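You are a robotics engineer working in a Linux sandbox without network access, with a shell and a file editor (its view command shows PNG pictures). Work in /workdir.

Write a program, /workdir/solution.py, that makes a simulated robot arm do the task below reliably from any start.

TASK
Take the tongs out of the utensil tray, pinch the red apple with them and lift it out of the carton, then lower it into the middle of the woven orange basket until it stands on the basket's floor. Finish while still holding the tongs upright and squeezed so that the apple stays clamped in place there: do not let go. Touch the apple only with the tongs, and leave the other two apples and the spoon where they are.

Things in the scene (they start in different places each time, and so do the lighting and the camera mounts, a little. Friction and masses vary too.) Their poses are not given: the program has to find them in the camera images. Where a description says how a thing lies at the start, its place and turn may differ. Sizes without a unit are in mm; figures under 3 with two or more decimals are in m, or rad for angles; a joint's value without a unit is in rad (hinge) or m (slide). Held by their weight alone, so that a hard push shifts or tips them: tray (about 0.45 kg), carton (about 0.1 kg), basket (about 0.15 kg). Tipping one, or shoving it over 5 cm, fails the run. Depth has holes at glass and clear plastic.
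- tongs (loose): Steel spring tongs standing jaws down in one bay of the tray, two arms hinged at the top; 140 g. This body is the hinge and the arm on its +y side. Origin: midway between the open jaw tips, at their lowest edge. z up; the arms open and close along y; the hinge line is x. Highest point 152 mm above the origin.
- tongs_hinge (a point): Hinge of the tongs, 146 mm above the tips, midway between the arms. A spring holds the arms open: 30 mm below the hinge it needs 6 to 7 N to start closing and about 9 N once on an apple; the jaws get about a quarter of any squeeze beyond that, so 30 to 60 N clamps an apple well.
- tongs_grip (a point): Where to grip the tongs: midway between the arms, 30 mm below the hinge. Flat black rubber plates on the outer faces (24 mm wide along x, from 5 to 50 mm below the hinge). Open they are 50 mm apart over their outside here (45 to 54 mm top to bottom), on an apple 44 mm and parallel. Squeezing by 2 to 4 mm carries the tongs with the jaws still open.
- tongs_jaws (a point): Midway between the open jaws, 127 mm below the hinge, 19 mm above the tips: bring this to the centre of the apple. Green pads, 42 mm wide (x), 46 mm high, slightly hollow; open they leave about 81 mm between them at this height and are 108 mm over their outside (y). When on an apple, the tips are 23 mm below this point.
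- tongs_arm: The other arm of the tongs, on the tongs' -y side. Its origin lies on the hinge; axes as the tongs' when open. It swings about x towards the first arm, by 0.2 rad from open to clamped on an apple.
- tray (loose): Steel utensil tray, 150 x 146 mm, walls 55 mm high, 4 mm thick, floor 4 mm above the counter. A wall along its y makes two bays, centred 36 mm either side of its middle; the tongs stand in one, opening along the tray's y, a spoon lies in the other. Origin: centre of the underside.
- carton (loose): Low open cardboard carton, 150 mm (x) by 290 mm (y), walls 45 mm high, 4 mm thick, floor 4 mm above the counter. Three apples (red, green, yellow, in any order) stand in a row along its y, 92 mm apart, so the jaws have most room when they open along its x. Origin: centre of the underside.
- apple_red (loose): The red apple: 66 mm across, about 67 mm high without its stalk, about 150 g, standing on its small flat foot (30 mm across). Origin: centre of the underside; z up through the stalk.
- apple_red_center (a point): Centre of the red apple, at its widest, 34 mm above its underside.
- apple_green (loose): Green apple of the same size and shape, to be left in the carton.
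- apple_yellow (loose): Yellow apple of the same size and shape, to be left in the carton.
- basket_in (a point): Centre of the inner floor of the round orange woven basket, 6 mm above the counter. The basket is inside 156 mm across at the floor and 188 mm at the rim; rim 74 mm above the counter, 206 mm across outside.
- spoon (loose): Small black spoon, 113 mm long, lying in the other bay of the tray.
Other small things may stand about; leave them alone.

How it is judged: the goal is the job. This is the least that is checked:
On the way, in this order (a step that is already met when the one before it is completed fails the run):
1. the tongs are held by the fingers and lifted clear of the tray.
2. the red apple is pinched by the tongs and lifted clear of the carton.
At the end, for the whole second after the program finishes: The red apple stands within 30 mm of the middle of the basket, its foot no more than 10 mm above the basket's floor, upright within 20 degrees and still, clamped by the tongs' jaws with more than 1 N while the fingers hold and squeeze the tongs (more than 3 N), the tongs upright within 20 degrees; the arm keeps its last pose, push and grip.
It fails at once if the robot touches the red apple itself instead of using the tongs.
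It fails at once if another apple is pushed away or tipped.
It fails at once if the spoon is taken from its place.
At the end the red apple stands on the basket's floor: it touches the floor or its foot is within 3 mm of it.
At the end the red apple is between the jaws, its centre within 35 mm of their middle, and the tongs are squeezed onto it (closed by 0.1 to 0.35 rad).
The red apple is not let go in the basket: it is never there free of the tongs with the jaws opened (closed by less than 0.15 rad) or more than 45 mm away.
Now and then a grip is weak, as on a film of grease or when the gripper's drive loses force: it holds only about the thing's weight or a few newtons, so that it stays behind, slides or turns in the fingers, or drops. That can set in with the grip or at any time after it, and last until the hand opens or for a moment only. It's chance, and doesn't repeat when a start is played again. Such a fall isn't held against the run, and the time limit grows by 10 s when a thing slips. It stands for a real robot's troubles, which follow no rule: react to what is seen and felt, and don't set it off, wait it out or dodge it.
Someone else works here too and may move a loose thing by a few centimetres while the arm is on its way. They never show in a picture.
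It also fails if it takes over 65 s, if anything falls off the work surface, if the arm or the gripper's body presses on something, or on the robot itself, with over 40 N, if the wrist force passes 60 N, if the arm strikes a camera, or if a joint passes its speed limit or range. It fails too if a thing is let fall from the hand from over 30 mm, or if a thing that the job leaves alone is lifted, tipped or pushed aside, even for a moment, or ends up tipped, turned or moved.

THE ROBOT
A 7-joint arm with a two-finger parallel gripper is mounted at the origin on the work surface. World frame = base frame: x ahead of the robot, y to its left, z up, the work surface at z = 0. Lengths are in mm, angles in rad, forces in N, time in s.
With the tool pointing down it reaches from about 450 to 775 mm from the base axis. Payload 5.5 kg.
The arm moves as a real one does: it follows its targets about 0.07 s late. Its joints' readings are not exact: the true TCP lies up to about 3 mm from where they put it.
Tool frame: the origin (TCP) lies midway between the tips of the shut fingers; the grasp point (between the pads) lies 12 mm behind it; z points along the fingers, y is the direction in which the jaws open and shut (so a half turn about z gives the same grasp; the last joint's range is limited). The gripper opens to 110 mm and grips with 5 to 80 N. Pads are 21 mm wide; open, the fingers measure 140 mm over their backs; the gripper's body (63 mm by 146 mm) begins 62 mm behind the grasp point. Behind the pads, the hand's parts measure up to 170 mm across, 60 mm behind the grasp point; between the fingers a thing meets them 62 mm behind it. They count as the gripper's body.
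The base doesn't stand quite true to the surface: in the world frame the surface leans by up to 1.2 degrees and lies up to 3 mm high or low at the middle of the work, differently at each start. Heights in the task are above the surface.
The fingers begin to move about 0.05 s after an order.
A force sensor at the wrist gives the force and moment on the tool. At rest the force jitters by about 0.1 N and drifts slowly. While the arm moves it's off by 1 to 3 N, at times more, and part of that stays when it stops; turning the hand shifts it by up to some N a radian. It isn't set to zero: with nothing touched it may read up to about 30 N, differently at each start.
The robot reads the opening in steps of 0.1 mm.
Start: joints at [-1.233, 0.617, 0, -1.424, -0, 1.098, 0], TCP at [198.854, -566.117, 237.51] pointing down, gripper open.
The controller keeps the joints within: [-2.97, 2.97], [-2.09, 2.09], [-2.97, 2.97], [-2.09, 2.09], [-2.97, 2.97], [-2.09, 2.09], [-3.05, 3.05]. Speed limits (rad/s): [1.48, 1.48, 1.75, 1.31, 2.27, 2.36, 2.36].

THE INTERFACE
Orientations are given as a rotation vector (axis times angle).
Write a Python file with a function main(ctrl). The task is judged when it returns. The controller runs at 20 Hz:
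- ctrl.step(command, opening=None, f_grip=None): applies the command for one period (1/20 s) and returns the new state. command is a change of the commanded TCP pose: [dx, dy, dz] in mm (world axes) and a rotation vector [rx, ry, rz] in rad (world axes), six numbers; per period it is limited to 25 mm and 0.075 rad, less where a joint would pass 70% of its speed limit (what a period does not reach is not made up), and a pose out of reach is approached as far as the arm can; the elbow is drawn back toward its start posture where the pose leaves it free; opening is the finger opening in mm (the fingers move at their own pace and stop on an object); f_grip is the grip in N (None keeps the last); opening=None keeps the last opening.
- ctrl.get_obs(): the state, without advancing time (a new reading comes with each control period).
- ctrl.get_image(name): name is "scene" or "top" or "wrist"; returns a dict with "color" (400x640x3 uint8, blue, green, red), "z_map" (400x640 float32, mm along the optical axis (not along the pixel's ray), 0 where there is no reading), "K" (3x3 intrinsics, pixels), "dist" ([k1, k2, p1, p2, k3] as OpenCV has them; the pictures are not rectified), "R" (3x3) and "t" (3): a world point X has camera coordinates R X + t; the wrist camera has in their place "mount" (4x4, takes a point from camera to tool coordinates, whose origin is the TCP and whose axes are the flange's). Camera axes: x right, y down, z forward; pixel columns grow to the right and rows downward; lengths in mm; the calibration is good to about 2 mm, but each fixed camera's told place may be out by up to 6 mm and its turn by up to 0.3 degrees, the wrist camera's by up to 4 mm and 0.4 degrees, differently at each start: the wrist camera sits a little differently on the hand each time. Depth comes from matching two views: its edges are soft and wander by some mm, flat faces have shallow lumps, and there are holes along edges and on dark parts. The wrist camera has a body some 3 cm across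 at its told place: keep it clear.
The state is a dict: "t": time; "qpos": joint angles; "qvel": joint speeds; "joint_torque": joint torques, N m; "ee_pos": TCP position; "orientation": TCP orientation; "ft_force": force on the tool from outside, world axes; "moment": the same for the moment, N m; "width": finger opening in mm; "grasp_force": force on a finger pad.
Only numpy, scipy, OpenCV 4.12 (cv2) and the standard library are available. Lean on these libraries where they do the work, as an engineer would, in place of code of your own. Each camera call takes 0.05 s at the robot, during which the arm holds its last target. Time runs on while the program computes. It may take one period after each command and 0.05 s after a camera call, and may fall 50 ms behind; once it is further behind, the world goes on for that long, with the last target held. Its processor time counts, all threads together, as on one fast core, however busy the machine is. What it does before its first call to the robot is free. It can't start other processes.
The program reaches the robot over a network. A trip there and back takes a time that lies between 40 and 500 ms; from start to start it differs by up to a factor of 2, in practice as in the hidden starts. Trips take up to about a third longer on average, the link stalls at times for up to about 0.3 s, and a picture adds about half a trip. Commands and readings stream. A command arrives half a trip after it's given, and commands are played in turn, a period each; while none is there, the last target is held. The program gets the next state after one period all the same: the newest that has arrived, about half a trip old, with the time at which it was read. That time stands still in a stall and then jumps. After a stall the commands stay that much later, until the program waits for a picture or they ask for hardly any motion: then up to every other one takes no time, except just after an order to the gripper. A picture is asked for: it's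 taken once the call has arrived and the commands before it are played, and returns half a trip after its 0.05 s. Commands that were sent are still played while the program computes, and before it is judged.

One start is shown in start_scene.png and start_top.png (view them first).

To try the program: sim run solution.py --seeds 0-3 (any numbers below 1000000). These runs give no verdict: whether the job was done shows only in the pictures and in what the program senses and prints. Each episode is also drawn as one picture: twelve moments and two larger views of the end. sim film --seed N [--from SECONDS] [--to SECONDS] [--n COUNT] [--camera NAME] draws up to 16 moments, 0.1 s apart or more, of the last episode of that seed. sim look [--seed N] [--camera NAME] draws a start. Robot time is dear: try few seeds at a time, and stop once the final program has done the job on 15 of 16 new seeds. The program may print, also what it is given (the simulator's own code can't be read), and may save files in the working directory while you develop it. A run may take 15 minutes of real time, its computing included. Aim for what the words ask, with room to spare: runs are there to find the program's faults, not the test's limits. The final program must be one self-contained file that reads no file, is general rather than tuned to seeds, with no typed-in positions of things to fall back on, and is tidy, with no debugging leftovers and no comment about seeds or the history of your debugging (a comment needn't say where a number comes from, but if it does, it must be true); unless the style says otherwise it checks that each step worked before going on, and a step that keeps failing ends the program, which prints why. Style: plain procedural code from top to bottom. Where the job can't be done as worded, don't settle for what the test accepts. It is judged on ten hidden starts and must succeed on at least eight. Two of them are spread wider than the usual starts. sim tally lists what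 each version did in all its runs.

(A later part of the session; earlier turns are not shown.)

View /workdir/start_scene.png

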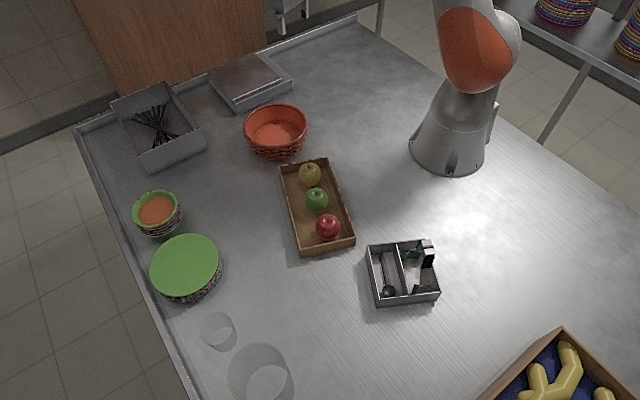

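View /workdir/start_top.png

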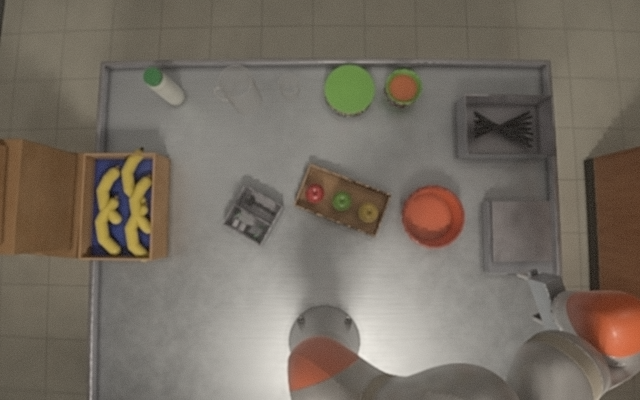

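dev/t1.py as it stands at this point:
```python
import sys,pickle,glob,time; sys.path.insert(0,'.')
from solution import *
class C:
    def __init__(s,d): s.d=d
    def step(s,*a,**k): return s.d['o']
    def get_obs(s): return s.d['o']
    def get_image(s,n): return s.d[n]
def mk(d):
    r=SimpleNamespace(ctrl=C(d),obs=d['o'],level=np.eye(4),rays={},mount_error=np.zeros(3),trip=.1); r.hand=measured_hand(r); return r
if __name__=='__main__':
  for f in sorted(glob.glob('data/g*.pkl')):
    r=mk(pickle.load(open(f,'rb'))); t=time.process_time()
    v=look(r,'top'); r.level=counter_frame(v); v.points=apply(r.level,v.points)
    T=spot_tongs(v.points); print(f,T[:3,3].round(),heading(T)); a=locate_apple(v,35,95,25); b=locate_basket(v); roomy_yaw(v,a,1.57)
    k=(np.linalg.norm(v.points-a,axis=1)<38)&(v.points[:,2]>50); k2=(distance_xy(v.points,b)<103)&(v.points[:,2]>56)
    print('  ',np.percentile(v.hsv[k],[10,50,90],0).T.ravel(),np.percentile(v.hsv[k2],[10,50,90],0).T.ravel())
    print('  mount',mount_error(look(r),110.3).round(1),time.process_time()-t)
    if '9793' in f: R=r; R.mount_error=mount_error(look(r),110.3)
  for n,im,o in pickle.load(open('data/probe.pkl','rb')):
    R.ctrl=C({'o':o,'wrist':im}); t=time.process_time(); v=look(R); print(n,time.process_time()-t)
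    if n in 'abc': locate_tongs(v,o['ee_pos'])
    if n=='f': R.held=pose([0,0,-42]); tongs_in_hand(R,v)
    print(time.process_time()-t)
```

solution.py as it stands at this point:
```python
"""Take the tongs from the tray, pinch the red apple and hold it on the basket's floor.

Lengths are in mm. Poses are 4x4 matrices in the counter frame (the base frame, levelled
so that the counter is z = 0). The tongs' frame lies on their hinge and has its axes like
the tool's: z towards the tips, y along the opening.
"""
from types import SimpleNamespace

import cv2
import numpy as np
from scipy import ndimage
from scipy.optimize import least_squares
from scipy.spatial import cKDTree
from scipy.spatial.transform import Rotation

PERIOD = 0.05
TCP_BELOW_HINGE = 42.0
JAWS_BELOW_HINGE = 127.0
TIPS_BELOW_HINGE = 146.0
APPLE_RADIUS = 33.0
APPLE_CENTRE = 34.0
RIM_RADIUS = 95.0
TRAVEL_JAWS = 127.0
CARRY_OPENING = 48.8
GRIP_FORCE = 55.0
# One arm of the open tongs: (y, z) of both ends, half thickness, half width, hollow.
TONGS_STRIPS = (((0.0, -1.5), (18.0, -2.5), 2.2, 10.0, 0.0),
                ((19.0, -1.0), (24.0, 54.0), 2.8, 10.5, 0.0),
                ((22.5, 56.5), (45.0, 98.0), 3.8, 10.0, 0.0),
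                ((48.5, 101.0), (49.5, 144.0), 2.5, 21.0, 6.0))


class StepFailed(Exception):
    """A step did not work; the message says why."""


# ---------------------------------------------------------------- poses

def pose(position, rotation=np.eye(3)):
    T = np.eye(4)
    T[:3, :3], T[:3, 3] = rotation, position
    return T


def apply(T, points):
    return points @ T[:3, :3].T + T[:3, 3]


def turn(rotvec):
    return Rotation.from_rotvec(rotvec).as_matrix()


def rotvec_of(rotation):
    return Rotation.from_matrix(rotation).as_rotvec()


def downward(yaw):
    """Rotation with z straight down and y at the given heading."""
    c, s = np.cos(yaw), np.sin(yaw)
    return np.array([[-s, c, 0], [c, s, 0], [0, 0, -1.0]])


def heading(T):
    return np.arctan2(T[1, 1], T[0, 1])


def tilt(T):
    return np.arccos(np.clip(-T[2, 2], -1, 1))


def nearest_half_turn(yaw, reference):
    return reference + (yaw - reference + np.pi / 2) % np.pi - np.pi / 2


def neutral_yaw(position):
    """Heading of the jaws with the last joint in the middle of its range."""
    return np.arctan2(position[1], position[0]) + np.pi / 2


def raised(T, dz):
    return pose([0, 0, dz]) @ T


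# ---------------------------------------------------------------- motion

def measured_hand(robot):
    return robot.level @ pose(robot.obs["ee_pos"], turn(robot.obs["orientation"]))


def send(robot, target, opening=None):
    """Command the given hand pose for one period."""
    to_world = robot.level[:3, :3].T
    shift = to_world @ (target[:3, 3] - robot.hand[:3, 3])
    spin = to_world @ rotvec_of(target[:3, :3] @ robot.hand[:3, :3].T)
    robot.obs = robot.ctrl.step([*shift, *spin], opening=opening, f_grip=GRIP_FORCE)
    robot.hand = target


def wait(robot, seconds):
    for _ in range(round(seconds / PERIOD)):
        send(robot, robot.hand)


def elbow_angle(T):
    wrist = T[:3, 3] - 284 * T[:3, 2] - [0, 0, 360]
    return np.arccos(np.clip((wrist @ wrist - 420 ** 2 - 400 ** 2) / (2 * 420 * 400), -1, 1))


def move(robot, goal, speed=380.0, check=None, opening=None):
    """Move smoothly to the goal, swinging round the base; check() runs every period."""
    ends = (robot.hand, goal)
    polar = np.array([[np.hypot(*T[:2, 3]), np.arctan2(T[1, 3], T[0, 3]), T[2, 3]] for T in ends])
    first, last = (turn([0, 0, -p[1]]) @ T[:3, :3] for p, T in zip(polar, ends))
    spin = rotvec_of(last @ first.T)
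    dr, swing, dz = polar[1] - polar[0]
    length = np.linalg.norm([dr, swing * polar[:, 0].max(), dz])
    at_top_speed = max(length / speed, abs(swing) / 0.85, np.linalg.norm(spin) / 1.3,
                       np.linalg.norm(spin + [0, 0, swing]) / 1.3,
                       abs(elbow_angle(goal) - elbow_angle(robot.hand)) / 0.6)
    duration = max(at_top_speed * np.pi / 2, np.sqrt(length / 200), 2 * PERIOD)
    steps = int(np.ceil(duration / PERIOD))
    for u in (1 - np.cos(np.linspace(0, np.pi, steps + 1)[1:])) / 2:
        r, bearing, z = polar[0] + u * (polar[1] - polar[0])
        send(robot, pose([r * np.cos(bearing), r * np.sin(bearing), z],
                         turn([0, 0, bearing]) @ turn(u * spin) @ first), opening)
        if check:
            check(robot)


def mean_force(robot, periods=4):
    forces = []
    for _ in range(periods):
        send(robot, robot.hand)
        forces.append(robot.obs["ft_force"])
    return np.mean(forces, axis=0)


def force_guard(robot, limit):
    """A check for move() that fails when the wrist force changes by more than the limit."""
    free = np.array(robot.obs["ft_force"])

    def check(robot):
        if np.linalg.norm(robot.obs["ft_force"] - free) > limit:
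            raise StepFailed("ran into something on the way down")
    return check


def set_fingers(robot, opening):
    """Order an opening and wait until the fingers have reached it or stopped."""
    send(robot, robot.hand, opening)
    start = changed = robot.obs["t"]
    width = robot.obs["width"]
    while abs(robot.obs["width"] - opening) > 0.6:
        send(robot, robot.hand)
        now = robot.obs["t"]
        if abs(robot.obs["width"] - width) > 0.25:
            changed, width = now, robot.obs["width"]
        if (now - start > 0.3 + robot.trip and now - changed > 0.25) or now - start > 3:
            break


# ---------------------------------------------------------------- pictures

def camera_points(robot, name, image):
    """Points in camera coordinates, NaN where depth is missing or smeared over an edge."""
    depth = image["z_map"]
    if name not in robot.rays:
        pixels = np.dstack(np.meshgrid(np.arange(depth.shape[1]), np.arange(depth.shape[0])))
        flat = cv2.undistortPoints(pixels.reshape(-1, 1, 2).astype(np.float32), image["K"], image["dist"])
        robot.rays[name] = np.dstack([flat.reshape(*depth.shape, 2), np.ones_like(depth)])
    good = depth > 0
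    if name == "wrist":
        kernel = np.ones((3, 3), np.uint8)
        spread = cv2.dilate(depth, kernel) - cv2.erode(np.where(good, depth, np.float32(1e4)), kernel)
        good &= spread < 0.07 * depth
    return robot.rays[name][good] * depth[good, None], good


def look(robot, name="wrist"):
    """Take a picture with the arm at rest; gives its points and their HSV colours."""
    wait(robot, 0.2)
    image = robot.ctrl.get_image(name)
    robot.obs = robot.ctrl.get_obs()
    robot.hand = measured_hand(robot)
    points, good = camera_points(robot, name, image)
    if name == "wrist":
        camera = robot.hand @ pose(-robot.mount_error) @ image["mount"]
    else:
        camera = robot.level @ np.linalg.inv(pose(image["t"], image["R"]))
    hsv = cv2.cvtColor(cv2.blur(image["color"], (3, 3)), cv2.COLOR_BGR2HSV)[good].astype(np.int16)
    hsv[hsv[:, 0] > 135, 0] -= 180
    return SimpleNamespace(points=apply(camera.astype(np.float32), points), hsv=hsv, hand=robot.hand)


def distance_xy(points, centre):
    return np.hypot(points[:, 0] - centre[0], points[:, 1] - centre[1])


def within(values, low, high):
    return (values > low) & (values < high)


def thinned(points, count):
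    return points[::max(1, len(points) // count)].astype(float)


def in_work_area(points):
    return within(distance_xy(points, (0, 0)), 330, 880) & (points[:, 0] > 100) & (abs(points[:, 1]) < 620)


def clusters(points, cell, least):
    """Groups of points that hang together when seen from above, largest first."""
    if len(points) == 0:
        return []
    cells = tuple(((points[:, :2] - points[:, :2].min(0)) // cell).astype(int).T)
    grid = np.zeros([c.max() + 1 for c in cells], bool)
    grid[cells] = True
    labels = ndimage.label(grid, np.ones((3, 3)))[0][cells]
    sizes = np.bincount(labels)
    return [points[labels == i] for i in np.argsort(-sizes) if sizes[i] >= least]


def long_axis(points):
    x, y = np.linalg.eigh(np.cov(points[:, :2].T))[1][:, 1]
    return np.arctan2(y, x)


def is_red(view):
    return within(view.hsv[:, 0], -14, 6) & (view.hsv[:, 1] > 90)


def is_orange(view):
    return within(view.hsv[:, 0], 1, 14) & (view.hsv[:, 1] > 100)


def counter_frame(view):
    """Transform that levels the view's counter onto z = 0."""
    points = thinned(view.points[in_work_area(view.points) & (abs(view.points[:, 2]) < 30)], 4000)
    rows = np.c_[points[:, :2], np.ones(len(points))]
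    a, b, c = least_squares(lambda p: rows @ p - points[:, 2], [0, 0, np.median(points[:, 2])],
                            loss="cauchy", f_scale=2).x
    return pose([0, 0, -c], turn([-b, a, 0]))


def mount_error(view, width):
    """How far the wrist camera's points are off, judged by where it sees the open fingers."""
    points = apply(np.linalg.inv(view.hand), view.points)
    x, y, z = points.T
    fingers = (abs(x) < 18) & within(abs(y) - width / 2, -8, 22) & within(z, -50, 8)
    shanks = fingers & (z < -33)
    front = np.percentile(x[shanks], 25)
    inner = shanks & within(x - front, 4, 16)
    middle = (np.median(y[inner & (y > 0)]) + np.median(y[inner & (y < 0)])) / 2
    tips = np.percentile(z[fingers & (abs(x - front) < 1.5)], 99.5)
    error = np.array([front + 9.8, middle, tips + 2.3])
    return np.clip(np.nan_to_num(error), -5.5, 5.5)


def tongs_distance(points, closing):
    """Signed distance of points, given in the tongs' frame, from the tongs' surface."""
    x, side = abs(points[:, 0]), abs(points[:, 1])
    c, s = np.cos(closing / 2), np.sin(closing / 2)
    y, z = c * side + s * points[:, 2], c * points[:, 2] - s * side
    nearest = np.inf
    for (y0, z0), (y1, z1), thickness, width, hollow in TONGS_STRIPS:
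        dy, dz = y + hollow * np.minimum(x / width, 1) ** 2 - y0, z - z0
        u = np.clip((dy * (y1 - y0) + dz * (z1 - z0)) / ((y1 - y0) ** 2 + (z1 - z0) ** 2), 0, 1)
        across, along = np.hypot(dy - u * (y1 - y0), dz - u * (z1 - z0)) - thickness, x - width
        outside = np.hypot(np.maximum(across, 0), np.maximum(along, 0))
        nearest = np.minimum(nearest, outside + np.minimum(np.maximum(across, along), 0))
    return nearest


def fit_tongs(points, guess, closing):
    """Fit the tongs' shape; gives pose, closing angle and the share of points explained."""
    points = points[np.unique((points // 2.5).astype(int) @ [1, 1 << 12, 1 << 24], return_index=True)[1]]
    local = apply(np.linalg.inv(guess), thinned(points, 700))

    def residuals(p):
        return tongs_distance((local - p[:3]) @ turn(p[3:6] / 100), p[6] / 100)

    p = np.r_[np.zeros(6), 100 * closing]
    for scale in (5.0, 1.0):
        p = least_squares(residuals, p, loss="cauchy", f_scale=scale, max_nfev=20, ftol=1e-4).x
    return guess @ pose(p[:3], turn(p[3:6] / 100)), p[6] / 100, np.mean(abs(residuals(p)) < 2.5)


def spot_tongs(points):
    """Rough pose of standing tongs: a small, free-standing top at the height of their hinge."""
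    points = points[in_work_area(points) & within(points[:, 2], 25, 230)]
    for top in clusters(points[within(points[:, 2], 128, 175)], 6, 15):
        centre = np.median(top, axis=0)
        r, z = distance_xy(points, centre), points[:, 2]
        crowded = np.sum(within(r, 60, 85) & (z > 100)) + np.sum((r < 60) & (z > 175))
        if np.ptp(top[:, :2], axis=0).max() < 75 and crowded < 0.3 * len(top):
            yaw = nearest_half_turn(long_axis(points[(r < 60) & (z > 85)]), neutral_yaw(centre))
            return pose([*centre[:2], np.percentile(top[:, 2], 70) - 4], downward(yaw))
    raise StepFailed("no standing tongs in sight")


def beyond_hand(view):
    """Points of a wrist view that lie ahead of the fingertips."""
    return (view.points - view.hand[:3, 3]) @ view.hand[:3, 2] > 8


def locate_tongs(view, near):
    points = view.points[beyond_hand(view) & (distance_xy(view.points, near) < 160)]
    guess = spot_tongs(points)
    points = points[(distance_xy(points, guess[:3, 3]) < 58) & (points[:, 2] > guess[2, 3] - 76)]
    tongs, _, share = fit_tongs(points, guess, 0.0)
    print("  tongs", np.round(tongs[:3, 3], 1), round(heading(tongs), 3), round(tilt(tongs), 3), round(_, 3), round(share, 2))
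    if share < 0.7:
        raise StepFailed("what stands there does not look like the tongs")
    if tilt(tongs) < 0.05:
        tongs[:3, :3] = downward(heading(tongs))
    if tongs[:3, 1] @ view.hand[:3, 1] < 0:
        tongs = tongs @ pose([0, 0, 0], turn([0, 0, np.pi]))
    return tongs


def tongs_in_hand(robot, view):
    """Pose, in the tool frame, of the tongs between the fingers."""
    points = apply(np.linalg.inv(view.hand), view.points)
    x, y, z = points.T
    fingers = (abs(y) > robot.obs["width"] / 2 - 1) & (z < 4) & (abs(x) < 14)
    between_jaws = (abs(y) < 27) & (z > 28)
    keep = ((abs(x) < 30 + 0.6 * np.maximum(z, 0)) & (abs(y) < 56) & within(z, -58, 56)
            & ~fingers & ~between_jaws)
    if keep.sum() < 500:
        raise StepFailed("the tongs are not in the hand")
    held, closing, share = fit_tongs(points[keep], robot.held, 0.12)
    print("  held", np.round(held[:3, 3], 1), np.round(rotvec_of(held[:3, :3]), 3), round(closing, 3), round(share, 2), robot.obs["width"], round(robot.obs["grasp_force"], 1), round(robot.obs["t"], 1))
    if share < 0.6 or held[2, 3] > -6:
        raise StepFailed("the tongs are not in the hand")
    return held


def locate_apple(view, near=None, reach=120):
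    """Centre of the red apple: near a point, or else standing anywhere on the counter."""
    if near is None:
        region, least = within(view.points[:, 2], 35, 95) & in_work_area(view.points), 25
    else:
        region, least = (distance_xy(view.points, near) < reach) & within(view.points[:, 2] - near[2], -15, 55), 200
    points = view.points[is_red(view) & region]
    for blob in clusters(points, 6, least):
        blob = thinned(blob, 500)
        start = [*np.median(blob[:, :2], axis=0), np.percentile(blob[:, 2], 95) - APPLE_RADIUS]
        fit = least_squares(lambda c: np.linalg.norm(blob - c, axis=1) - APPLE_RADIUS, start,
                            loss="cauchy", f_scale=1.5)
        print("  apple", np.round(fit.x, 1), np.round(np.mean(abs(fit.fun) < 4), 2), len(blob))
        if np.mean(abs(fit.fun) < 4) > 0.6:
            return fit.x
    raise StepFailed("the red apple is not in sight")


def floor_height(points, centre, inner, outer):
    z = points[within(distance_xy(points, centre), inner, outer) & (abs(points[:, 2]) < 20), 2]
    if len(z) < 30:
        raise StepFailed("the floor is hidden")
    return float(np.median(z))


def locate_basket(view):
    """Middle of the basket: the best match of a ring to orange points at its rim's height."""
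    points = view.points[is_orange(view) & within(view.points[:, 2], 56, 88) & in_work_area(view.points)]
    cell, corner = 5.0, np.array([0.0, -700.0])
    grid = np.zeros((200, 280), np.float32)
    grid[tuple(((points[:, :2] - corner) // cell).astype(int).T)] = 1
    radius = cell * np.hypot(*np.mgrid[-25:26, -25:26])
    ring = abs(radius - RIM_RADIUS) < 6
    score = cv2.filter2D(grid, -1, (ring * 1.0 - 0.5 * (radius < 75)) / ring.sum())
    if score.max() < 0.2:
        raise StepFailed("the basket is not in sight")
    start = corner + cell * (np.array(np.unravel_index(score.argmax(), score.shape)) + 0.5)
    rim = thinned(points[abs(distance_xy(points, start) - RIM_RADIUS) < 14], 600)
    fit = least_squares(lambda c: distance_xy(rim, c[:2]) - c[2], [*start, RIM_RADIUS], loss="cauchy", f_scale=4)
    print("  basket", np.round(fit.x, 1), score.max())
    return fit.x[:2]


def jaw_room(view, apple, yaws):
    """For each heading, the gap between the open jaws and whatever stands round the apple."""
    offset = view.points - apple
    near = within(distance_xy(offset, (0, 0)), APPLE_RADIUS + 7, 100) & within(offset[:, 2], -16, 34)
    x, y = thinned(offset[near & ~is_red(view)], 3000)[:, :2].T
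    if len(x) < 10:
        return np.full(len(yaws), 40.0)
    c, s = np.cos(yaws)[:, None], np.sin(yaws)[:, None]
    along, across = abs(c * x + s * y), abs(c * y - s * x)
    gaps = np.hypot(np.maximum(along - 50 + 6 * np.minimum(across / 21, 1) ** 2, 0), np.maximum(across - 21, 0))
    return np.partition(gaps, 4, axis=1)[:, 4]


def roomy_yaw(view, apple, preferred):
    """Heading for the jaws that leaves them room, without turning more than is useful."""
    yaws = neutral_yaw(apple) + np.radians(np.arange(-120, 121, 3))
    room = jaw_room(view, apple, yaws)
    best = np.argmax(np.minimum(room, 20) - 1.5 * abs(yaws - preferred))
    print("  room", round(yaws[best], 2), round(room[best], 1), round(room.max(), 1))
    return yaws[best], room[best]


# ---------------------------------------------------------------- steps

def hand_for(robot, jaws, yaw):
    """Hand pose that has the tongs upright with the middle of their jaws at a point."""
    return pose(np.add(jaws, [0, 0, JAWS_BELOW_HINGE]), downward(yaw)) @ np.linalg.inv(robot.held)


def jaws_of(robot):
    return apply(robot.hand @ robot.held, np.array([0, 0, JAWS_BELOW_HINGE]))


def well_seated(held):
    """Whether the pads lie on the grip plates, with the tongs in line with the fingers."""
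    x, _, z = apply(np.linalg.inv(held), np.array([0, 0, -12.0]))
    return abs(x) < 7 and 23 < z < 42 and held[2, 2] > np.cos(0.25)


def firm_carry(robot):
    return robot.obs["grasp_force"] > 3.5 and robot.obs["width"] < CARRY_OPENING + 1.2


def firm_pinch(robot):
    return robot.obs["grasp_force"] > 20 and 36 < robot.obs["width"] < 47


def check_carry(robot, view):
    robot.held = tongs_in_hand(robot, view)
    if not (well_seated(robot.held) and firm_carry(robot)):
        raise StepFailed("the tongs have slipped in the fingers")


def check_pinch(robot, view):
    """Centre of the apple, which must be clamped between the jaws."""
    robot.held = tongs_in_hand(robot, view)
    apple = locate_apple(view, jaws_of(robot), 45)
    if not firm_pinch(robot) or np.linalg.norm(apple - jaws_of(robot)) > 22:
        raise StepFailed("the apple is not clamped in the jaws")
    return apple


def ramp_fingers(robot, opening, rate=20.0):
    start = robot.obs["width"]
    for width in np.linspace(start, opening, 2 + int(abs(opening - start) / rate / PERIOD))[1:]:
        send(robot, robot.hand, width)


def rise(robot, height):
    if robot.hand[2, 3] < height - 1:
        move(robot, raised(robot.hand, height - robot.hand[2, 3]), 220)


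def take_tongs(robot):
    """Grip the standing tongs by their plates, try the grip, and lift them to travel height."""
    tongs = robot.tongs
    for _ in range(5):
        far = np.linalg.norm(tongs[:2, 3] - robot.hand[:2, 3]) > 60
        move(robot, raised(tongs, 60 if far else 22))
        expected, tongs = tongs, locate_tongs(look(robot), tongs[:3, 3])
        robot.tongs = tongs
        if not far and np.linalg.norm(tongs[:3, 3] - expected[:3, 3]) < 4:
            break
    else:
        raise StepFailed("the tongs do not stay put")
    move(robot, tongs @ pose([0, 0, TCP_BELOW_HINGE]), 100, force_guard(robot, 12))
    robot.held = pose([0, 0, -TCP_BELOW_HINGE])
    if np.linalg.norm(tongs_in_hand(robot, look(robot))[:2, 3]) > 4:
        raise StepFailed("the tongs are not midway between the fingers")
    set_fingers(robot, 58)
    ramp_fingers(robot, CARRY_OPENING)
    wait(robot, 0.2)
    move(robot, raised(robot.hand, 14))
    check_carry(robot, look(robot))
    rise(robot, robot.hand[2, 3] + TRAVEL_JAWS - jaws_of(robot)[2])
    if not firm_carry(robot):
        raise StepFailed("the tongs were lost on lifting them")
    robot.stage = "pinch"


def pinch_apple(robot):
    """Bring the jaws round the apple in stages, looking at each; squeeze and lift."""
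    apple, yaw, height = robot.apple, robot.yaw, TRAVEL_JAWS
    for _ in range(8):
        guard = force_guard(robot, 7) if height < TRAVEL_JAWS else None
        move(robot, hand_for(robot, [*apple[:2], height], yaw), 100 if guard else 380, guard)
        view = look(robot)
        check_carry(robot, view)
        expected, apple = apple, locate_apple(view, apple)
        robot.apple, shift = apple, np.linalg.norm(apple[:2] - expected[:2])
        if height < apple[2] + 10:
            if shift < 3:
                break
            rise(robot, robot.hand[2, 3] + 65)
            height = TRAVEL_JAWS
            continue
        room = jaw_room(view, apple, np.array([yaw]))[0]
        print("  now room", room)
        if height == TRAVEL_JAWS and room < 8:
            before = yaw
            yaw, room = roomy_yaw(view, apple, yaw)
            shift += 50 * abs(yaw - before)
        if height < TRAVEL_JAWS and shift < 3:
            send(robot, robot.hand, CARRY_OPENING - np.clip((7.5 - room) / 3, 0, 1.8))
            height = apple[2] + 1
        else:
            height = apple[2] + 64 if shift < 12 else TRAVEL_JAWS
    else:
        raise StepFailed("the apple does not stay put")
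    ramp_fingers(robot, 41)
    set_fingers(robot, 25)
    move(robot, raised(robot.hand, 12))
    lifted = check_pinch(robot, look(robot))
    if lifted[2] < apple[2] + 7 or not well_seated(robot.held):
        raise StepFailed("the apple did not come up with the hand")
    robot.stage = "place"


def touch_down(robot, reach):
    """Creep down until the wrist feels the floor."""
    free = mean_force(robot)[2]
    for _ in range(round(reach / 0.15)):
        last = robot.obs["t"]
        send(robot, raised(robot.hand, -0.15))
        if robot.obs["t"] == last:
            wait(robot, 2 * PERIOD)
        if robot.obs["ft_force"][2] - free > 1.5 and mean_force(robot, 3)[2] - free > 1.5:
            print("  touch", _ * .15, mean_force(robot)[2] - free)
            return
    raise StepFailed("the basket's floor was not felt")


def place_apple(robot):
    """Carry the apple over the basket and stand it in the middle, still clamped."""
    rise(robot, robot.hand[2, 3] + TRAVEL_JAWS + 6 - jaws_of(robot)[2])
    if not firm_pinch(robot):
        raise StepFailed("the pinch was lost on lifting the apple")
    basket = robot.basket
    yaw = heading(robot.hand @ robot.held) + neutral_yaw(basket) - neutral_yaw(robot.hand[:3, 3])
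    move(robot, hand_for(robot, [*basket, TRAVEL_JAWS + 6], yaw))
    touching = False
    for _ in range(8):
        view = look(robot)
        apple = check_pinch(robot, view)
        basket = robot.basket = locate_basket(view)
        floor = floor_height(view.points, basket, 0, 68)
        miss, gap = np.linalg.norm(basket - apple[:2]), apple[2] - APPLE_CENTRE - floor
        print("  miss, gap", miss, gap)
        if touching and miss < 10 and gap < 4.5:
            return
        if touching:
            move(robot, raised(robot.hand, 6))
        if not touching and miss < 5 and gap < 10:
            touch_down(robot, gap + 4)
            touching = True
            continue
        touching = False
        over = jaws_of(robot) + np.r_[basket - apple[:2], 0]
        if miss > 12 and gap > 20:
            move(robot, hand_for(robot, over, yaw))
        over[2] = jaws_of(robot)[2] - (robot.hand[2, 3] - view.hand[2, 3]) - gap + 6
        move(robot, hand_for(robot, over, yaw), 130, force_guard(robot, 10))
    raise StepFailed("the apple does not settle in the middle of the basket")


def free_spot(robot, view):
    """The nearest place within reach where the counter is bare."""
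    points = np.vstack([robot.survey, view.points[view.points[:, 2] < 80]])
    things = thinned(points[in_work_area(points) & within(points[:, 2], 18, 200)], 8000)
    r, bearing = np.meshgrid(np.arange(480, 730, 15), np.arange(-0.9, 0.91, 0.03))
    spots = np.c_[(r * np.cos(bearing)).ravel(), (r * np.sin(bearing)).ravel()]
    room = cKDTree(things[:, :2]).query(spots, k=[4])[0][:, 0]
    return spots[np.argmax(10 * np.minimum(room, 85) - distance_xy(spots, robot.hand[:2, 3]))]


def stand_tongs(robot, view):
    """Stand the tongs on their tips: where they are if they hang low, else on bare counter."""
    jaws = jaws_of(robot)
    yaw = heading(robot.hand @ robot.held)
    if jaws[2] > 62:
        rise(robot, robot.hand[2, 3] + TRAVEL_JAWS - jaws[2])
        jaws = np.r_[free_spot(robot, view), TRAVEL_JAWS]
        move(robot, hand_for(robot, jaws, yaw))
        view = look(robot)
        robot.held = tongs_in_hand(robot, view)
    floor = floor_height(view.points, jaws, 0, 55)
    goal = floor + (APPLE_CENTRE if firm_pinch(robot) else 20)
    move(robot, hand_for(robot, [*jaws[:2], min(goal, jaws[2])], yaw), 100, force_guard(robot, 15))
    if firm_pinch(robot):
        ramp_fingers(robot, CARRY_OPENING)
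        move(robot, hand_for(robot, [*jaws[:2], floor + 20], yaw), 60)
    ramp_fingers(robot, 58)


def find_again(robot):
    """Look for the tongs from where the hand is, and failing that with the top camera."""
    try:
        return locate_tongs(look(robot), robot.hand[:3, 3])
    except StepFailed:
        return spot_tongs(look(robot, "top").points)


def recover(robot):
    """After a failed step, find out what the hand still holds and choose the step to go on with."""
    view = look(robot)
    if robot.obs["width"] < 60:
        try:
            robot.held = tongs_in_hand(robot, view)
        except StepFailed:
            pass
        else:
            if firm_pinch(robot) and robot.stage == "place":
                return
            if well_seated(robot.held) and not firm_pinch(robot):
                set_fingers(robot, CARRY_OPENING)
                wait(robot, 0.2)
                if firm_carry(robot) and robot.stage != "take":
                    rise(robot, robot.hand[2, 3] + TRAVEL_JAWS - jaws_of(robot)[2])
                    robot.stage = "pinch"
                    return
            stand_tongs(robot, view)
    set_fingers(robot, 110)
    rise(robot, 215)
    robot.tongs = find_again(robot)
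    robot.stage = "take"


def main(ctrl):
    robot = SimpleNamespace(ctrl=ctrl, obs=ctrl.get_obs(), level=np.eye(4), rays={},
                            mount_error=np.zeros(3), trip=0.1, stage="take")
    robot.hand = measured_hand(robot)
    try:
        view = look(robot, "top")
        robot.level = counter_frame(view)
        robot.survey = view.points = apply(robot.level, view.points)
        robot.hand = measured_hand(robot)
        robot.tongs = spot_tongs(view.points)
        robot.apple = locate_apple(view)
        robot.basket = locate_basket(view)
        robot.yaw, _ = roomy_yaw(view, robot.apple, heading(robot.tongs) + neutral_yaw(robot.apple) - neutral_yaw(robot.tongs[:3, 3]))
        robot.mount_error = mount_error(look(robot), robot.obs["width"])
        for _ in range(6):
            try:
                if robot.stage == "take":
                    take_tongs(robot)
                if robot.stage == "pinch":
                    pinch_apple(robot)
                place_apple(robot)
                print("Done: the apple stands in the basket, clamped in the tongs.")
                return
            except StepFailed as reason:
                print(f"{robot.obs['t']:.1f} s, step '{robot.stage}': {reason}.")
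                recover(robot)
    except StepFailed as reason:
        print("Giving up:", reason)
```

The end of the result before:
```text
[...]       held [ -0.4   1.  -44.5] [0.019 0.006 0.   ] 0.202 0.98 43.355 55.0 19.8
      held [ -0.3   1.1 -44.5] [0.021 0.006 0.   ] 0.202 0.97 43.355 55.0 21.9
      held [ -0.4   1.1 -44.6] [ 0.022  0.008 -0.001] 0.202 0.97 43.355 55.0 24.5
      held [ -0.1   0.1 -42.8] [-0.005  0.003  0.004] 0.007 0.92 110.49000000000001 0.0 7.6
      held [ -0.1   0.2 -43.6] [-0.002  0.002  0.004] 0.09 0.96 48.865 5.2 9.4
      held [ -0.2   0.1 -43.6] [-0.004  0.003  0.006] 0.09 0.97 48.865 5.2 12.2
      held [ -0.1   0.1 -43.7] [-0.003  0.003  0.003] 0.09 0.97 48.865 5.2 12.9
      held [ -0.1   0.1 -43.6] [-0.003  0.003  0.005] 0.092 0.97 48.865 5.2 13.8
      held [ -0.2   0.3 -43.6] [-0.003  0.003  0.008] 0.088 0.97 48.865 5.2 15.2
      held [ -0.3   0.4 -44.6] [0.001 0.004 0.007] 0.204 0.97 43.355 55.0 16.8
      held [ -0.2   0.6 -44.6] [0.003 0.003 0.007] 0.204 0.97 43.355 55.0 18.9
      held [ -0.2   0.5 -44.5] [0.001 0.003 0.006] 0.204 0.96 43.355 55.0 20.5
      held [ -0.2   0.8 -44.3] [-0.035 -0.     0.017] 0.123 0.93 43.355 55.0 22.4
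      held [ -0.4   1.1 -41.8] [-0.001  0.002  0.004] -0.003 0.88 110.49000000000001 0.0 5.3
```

```bash
cd /workdir; python3 - <<'E'
s=open('solution.py').read()
def rep(a,b):
    global s
    assert a in s,a
    s=s.replace(a,b)
rep('''    p = np.r_[np.zeros(6), 100 * closing]
    for scale in (5.0, 1.0):
        p = least_squares(residuals, p, loss="cauchy", f_scale=scale, max_nfev=20, ftol=1e-4).x
''','''    def solve(start, scale):
        return least_squares(residuals, start, loss="cauchy", f_scale=scale, max_nfev=20, ftol=1e-4)

    start = np.r_[np.zeros(6), 100 * closing]
    fit = solve(start, 1.0)
    if np.mean(abs(fit.fun) < 2.5) < 0.94:
        fit = min(fit, solve(np.r_[solve(start, 5.0).x[:6], start[6]], 1.0), key=lambda f: f.cost)
    p = fit.x
''')
rep("fit_tongs(points[keep], robot.held, 0.12)",'fit_tongs(points[keep], robot.held, np.clip((52.6 - robot.obs["width"]) / TCP_BELOW_HINGE, 0, 0.3))')
rep('''        if (now - start > 0.3 + robot.trip and now - changed > 0.25) or now - start > 3:
''','''        blocked = opening < width and robot.obs["grasp_force"] > 0.8 * GRIP_FORCE
        if blocked or now - changed > 0.7 or now - start > 3:
''')
rep("trip=0.1, ","")
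rep('''    wait(robot, 0.2)
    image = robot.ctrl.get_image(name)
    robot.obs = robot.ctrl.get_obs()
''','''    for _ in range(3):
        wait(robot, 0.2)
        image = robot.ctrl.get_image(name)
        robot.obs = robot.ctrl.get_obs()
        if np.abs(robot.obs["qvel"]).max() < 0.02:
            break
''')
rep("            return fit.x\n    raise StepFailed(\"the red","            return fit.x - [0, 0, 2.5]  # an apple's shoulders draw the fitted sphere upward\n    raise StepFailed(\"the red")
rep("height = apple[2] + 1\n","height = apple[2]\n"); rep("apple[2] + 64 if","apple[2] + 68 if"); rep("within(offset[:, 2], -16, 34)","within(offset[:, 2], -16, 36)")
rep("gap < 4.5","gap < 2.5"); rep("- gap + 6","- gap + 4"); rep("gap < 10:","gap < 8:")
a=s.index("    for top in clusters(points[within(points[:, 2], 128"); b=s.index("def beyond_hand")
s=s[:a]+'''    best, least_crowded = None, 1.0
    for top in clusters(points[within(points[:, 2], 128, 175)], 6, 15):
        centre = np.median(top, axis=0)
        r, z = distance_xy(points, centre), points[:, 2]
        crowded = (np.sum(within(r, 55, 80) & (z > 100)) + np.sum((r < 55) & (z > 175))) / len(top)
        has_legs = np.sum(within(r, 25, 55) & within(z, 60, 115)) >= 3
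        if within(np.ptp(top[:, :2], axis=0).max(), 22, 75) and has_legs and crowded < least_crowded:
            yaw = nearest_half_turn(long_axis(points[(r < 55) & (z > 85)]), neutral_yaw(centre))
            best = pose([*centre[:2], np.percentile(top[:, 2], 70) - 4], downward(yaw))
            least_crowded = crowded
    if best is None:
        raise StepFailed("no standing tongs in sight")
    return best


'''+s[b:]
open('solution.py','w').write(s)
w=open('dev/wrap.txt').read()
w=w.replace('''    class P:
        def step(s, c, opening=None, f_grip=None):
''','''    F = {"on": None, "over": False, "cmd": 110., "n": 0}
    _send = send
    def spy(robot, *a, **k):
        F["robot"] = robot; return _send(robot, *a, **k)
    globals()["send"] = spy
    class P:
        def step(s, c, opening=None, f_grip=None):
            r = F["robot"]
            if opening is not None: F["cmd"] = opening
            if MODE and not F["over"]:
                lateral = np.hypot(c[0], c[1])
                go = {"behind": F["cmd"] < 56, "drive": r.stage == "pinch" and F["cmd"] < 46,
                      "droptongs": r.stage == "pinch" and lateral > 12, "slide": r.stage == "pinch" and lateral > 8,
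                      "droptray": r.stage == "take" and F["cmd"] < 50 and r.hand[2, 3] > 145,
                      "dropcarton": r.stage == "place" and r.hand[2, 3] > 160,
                      "dropapple": r.stage == "place" and lateral > 14,
                      "dropboth": r.stage == "place" and r.hand[2, 3] > 150}[MODE]
                if go and F["on"] is None: F["on"] = r.obs["t"]; print("INJECT", MODE, F["on"])
                if F["on"] is not None:
                    F["n"] += 1
                    if MODE in ("behind", "drive"): F["over"] = F["cmd"] > 56
                    else: F["over"] = F["n"] > (1 if MODE == "slide" else 8)
                    opening = F["cmd"]
                    if not F["over"]:
                        if MODE in ("drive", "dropcarton", "dropapple"): f_grip = 5; opening = max(opening, 49)
                        else: opening = 53.2 if MODE == "slide" else 55
''')
open('dev/wrap.txt','w').write(w)
E
cat > dev/run.sh <<'E'
cd /workdir; (cat solution.py; echo "MODE='$2'"; cat dev/wrap.txt) > dev/logged.py; sim run dev/logged.py --seeds $1 > out.txt; cat out.txt >> all.txt
E
cat > dev/t2.py <<'E'
exec(open('dev/t1.py').read().split("if __name__")[0])
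import io,contextlib
for f in sorted(glob.glob('data/[gr]*.pkl')):
    d=pickle.load(open(f,'rb'))
    if 'img' in d: d={'top':d['img'][0][1],'o':d['img'][0][2]}
    r=mk(d); v=look(r,'top'); r.level=counter_frame(v); v.points=apply(r.level,v.points)
    T=spot_tongs(v.points); rr=distance_xy(v.points,T[:3,3]); print(f,T[:3,3].round(),np.sum(within(rr,25,55)&within(v.points[:,2],60,115)))
E
python3 dev/t2.py | paste - - -
for m in "18-18 behind" "19-19 drive" "20-20 slide" "21-21 dropcarton"; do sh dev/run.sh $m; grep -v -e '  basket' -e printed -e 'room' out.txt; done
```

```text
data/g1009.pkl [ 380. -285.  147.] 57	data/g2010.pkl [372. 392. 150.] 32	data/g4203.pkl [456. 277. 149.] 49
data/g4912.pkl [ 532. -238.  148.] 45	data/g549.pkl [ 351. -302.  151.] 41	data/g5726.pkl [521. 335. 149.] 52
data/g6173.pkl [531. 284. 148.] 64	data/g6861.pkl [ 540. -303.  149.] 50	data/g7359.pkl [ 559. -308.  149.] 75
data/g926.pkl [609. 266. 148.] 46	data/g9793.pkl [ 394. -363.  148.] 37	data/g9994.pkl [ 529. -380.  149.] 42
data/r11660.pkl [372. 396. 150.] 51	data/r36182.pkl [ 431. -390.  148.] 24	data/r47533.pkl [547. 342. 149.] 36
data/r49818.pkl [456. 277. 149.] 37	data/r56356.pkl [550. 272. 149.] 45	data/r65159.pkl [ 394. -361.  148.] 43
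data/r67591.pkl [ 540. -304.  148.] 52	data/r70830.pkl [ 532. -240.  149.] 50	data/r73046.pkl [609. 265. 149.] 46
data/r73210.pkl [532. 284. 148.] 44	data/r87176.pkl [428. 362. 149.] 45	data/r90022.pkl [ 354. -302.  149.] 42
data/r91271.pkl [ 529. -240.  152.] 40	data/r94693.pkl [473. 305. 148.] 41	
seed 18: ran (30.93 s, 0.66 s of it while the program computed)
  peaks (forces smoothed over 0.04 s; joint_speed as a share of its limit): {'wrist_N': 7.7, 'joint_speed': 0.36}; upsets: ['basket was moved 35 mm at 24.6 s']
      apple [606.5 -28.6  39. ] 0.95 247
      tongs [550.7 397.  158.2] 1.361 0.008 0.0 0.93
      tongs [551.2 398.3 158.2] 1.366 0.013 0.001 0.96
      held [ -0.1  -0.8 -41.5] [ 0.001  0.003 -0.001] -0.004 0.84 110.49000000000001 0.0 8.7
    INJECT behind 9.3083
      held [  0.  -1. -28.] [ 0.     0.006 -0.002] 0.002 0.95 54.955 0.0 10.6
    10.6 s, step 'take': the tongs have slipped in the fingers.
      held [ -0.   -0.9 -28. ] [ 0.002  0.004 -0.003] 0.001 0.95 54.955 0.0 11.0
      tongs [550.8 397.3 158.1] 1.364 0.015 0.002 0.95
      tongs [551.1 397.2 158.1] 1.369 0.008 0.001 0.96
      held [ -0.    0.5 -41.5] [0.004 0.003 0.004] -0.006 0.83 110.055 0.0 14.9
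      held [ -0.1   0.3 -43.4] [0.005 0.007 0.003] 0.087 0.97 48.865 5.3 16.8
      held [ -0.2   0.3 -43.4] [0.006 0.008 0.003] 0.085 0.97 48.865 5.3 19.7
      apple [603.7 -28.9  48.9] 0.93 503
      held [ -0.1   0.4 -43.4] [0.007 0.006 0.002] 0.088 0.96 48.865 5.3 20.4
      apple [603.5 -28.9  49. ] 0.94 551
      held [ -0.2   0.3 -43.4] [0.005 0.007 0.005] 0.09 0.97 48.72 5.3 21.9
      apple [603.6 -29.2  48.9] 0.94 562
      held [ -0.2   0.5 -44.4] [0.007 0.007 0.008] 0.206 0.97 43.355 55.0 23.0
      apple [603.8 -29.1  60.7] 0.94 548
      held [ -0.3   0.7 -44.5] [0.01  0.009 0.011] 0.209 0.97 43.355 55.0 25.2
      apple [ 554.  -278.8  134.5] 0.94 513
      miss, gap 33.38910733849638 83.25036288213715
      held [ -0.2   0.4 -44.4] [0.007 0.007 0.008] 0.208 0.97 43.355 55.0 27.0
      apple [ 583.2 -262.6   55.2] 0.94 515
      miss, gap 0.564925252476435 3.9582581656720066
      touch 4.35 6.959681482520194
      held [ -0.2   0.5 -44.4] [0.009 0.009 0.007] 0.205 0.97 43.355 55.0 29.5
      apple [ 583.2 -262.7   51.2] 0.95 522
      miss, gap 0.3330875621913095 0.05590249352115251
    Done: the apple stands in the basket, clamped in the tongs.
    LOG 76847
seed 18 drawn, picture: /workdir/pics/film_28_18.png
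1 run
seed 19: ran (36.41 s, 0.92 s of it while the program computed)
  peaks (forces smoothed over 0.04 s; joint_speed as a share of its limit): {'wrist_N': 11.54, 'joint_speed': 0.4}
      apple [619.2 107.6  38. ] 0.9 208
      tongs [439.4 251.4 151.3] 1.236 0.024 -0.012 0.93
      tongs [438.9 249.8 151.2] 1.24 0.005 -0.009 0.93
      held [ -0.1  -0.1 -42.9] [0.005 0.001 0.004] -0.001 0.84 110.49000000000001 0.0 8.1
      held [ -0.1   0.  -43.7] [0.005 0.003 0.002] 0.085 0.96 48.865 5.2 9.9
      held [ -0.3  -0.  -43.6] [0.004 0.005 0.003] 0.083 0.96 48.865 5.2 12.3
      apple [614.4  98.6  42.5] 0.94 612
      held [ -0.3   0.  -43.6] [0.004 0.006 0.002] 0.085 0.97 48.865 5.2 13.1
      apple [614.8  98.6  42.7] 0.93 544
      held [ -0.2   0.1 -43.7] [0.006 0.005 0.005] 0.087 0.95 48.865 5.2 14.5
      apple [614.9  98.7  42.7] 0.94 516
    INJECT drive 14.6417
      held [ -0.2   0.1 -43.4] [0.005 0.003 0.006] 0.058 0.97 50.025 4.9 16.4
      apple [614.5  98.5  42.6] 0.94 520
    16.4 s, step 'pinch': the apple is not clamped in the jaws.
      held [ -0.2   0.1 -43.5] [0.005 0.005 0.005] 0.059 0.97 50.025 4.9 16.8
      tongs [614.7  98.7 151.7] 0.228 0.005 -0.006 0.92
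      tongs [615.4  98.4 151.7] 0.225 0.007 -0.003 0.93
      held [  0.   -0.1 -42.4] [0.004 0.002 0.002] -0.003 0.82 110.055 0.0 22.4
      held [ -0.1   0.1 -43.6] [0.006 0.003 0.002] 0.084 0.97 48.865 5.2 24.2
      held [ -0.1   0.1 -43.6] [0.006 0.003 0.002] 0.085 0.95 48.865 5.2 25.4
      apple [614.7  98.7  42.6] 0.93 607
      held [ -0.1   0.1 -43.5] [0.006 0.004 0.002] 0.084 0.96 48.865 5.2 26.1
      apple [614.6  98.7  42.6] 0.94 547
      held [ -0.1   0.1 -43.6] [0.006 0.001 0.001] 0.084 0.96 48.865 5.2 27.6
      apple [614.8  98.6  42.7] 0.93 518
      held [ -0.1   0.5 -44.5] [0.011 0.002 0.002] 0.2 0.98 43.355 55.0 28.7
      apple [614.7  98.7  54.7] 0.93 510
      held [ -0.1   0.6 -44.5] [0.011 0.002 0.001] 0.201 0.98 43.355 55.0 31.2
      apple [ 523.2 -209.9  134.6] 0.94 522
      miss, gap 7.9680718492913085 89.52255701945595
      held [ -0.1   0.4 -44.5] [0.01  0.001 0.004] 0.201 0.97 43.355 55.0 32.6
      apple [ 517.9 -215.8   49.2] 0.94 528
      miss, gap 0.46953148170507286 3.7939642831710927
      touch 4.05 6.463844280241757
      held [ -0.2   0.4 -44.5] [0.01  0.003 0.001] 0.198 0.98 43.355 55.0 35.0
      apple [ 518.1 -215.9   45.3] 0.95 526
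      miss, gap 0.35648731276824747 -0.008368932204810164
    Done: the apple stands in the basket, clamped in the tongs.
    LOG 8832
seed 19 drawn, picture: /workdir/pics/film_29_19.png
1 run
seed 20: ran (27.49 s, 0.76 s of it while the program computed)
  peaks (forces smoothed over 0.04 s; joint_speed as a share of its limit): {'wrist_N': 10.23, 'joint_speed': 0.39}; upsets: ['basket was moved 26 mm at 2.1 s']
      apple [594.1  39.1  39. ] 0.9 207
      tongs [350.7 426.7 141.1] 1.581 0.024 -0.004 0.95
      tongs [351.2 428.2 141. ] 1.575 0.012 -0.015 0.94
      held [ -0.4  -0.9 -42.9] [-0.008  0.01  -0.006] -0.0 0.91 110.49000000000001 0.0 8.8
      held [ -0.6   0.  -43.6] [-0.003  0.01  -0.006] 0.082 0.97 48.865 5.2 10.7
    INJECT slide 11.7083
      held [ -0.6  -0.1 -43.6] [-0.004  0.011 -0.006] 0.083 0.98 48.865 5.2 14.4
      apple [595.8  46.8  30.7] 0.94 534
      held [ -0.6  -0.  -43.7] [-0.003  0.011 -0.003] 0.082 0.97 48.865 5.2 15.3
      apple [595.8  46.4  30.7] 0.93 509
      held [ -0.7   0.  -43.6] [-0.002  0.011 -0.004] 0.082 0.97 48.865 5.2 16.8
      apple [595.7  46.1  31. ] 0.93 541
      held [ -0.6   0.2 -44.6] [0.002 0.008 0.003] 0.203 0.98 43.355 55.0 17.9
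      apple [595.8  46.3  42.9] 0.94 533
      held [ -0.6   0.1 -44.7] [-0.001  0.01  -0.002] 0.205 0.98 43.355 55.0 21.6
      apple [ 403.  -352.8  134.7] 0.95 517
      miss, gap 26.392943470815695 104.33864768125534
      held [ -0.7   0.2 -44.7] [0.001 0.012 0.002] 0.204 0.98 43.355 55.0 23.6
      apple [ 383.5 -335.    34.6] 0.92 534
      miss, gap 1.6327212148228067 3.9263859164023316
      touch 4.2 6.497743150870384
      held [ -0.6   0.3 -44.6] [0.    0.009 0.003] 0.202 0.98 43.355 55.0 26.1
      apple [ 383.5 -335.1   30.9] 0.93 538
      miss, gap 1.6770960144323461 0.2873134183610304
    Done: the apple stands in the basket, clamped in the tongs.
    LOG 7463
seed 20 drawn, picture: /workdir/pics/film_30_20.png
1 run
seed 21: ran (21.76 s, 0.75 s of it while the program computed)
  peaks (forces smoothed over 0.04 s; joint_speed as a share of its limit): {'wrist_N': 10.98, 'joint_speed': 0.5}
      apple [623.5   7.1  38.7] 0.85 162
      tongs [ 448.2 -223.3  145.7] 1.006 0.002 -0.002 0.95
      tongs [ 447.9 -224.3  145.7] 1.014 0.012 -0.0 0.96
      held [ -0.1   1.5 -41.4] [0.008 0.005 0.006] -0.006 0.88 110.49000000000001 0.0 5.4
      held [ -0.1   0.5 -43.3] [0.013 0.005 0.005] 0.086 0.97 48.865 5.2 7.2
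      held [ -0.2   0.4 -43.2] [0.013 0.005 0.004] 0.086 0.96 48.865 5.2 9.9
      apple [614.1   4.1  34.9] 0.94 575
      held [ -0.3   0.4 -43.2] [0.012 0.005 0.005] 0.085 0.97 48.865 5.2 10.7
      apple [614.3   4.1  35. ] 0.93 539
      held [ -0.2   0.6 -43.2] [0.014 0.006 0.005] 0.084 0.96 48.865 5.2 12.3
      apple [614.6   4.   34.9] 0.93 502
      held [ -0.2   0.3 -44.3] [0.011 0.005 0.005] 0.203 0.99 43.355 55.0 13.4
      apple [614.3   4.   46.9] 0.93 553
    INJECT dropcarton 13.7333
    14.1 s, step 'place': the pinch was lost on lifting the apple.
      held [ -0.3  -0.4 -47. ] [ 0.     0.01  -0.002] 0.496 0.97 36.540000000000006 54.6 14.5
      held [ -0.3  -0.2 -47.1] [ 0.008  0.01  -0.001] 0.493 0.97 36.540000000000006 54.6 16.6
    16.6 s, step 'place': the red apple is not in sight.
      held [ -0.3  -0.3 -47.2] [0.005 0.009 0.003] 0.493 0.98 36.540000000000006 54.6 16.9
      held [ -0.3  -0.2 -47.1] [0.007 0.01  0.005] 0.496 0.97 36.540000000000006 54.6 17.5
    17.5 s, step 'place': the red apple is not in sight.
      held [ -0.4  -0.3 -47.1] [ 0.004  0.01  -0.   ] 0.496 0.98 36.540000000000006 54.6 17.8
      held [ -0.3  -0.2 -47.1] [ 0.006  0.01  -0.001] 0.492 0.96 36.540000000000006 54.6 18.3
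    18.3 s, step 'place': the red apple is not in sight.
      held [ -0.2  -0.1 -47.2] [0.01  0.008 0.001] 0.494 0.97 36.540000000000006 54.6 18.6
      held [ -0.3  -0.4 -47.3] [ 0.003  0.008 -0.002] 0.494 0.98 36.540000000000006 54.6 19.1
    19.1 s, step 'place': the red apple is not in sight.
      held [ -0.2  -0.2 -47.1] [0.006 0.008 0.001] 0.495 0.97 36.540000000000006 54.6 19.5
      held [ -0.2  -0.1 -47. ] [ 0.008  0.009 -0.001] 0.497 0.96 36.540000000000006 54.6 20.0
    20.0 s, step 'place': the red apple is not in sight.
      held [ -0.3  -0.3 -47. ] [0.005 0.009 0.001] 0.496 0.97 36.540000000000006 54.6 20.4
    LOG 90880
seed 21 drawn, picture: /workdir/pics/film_31_21.png
1 run
```

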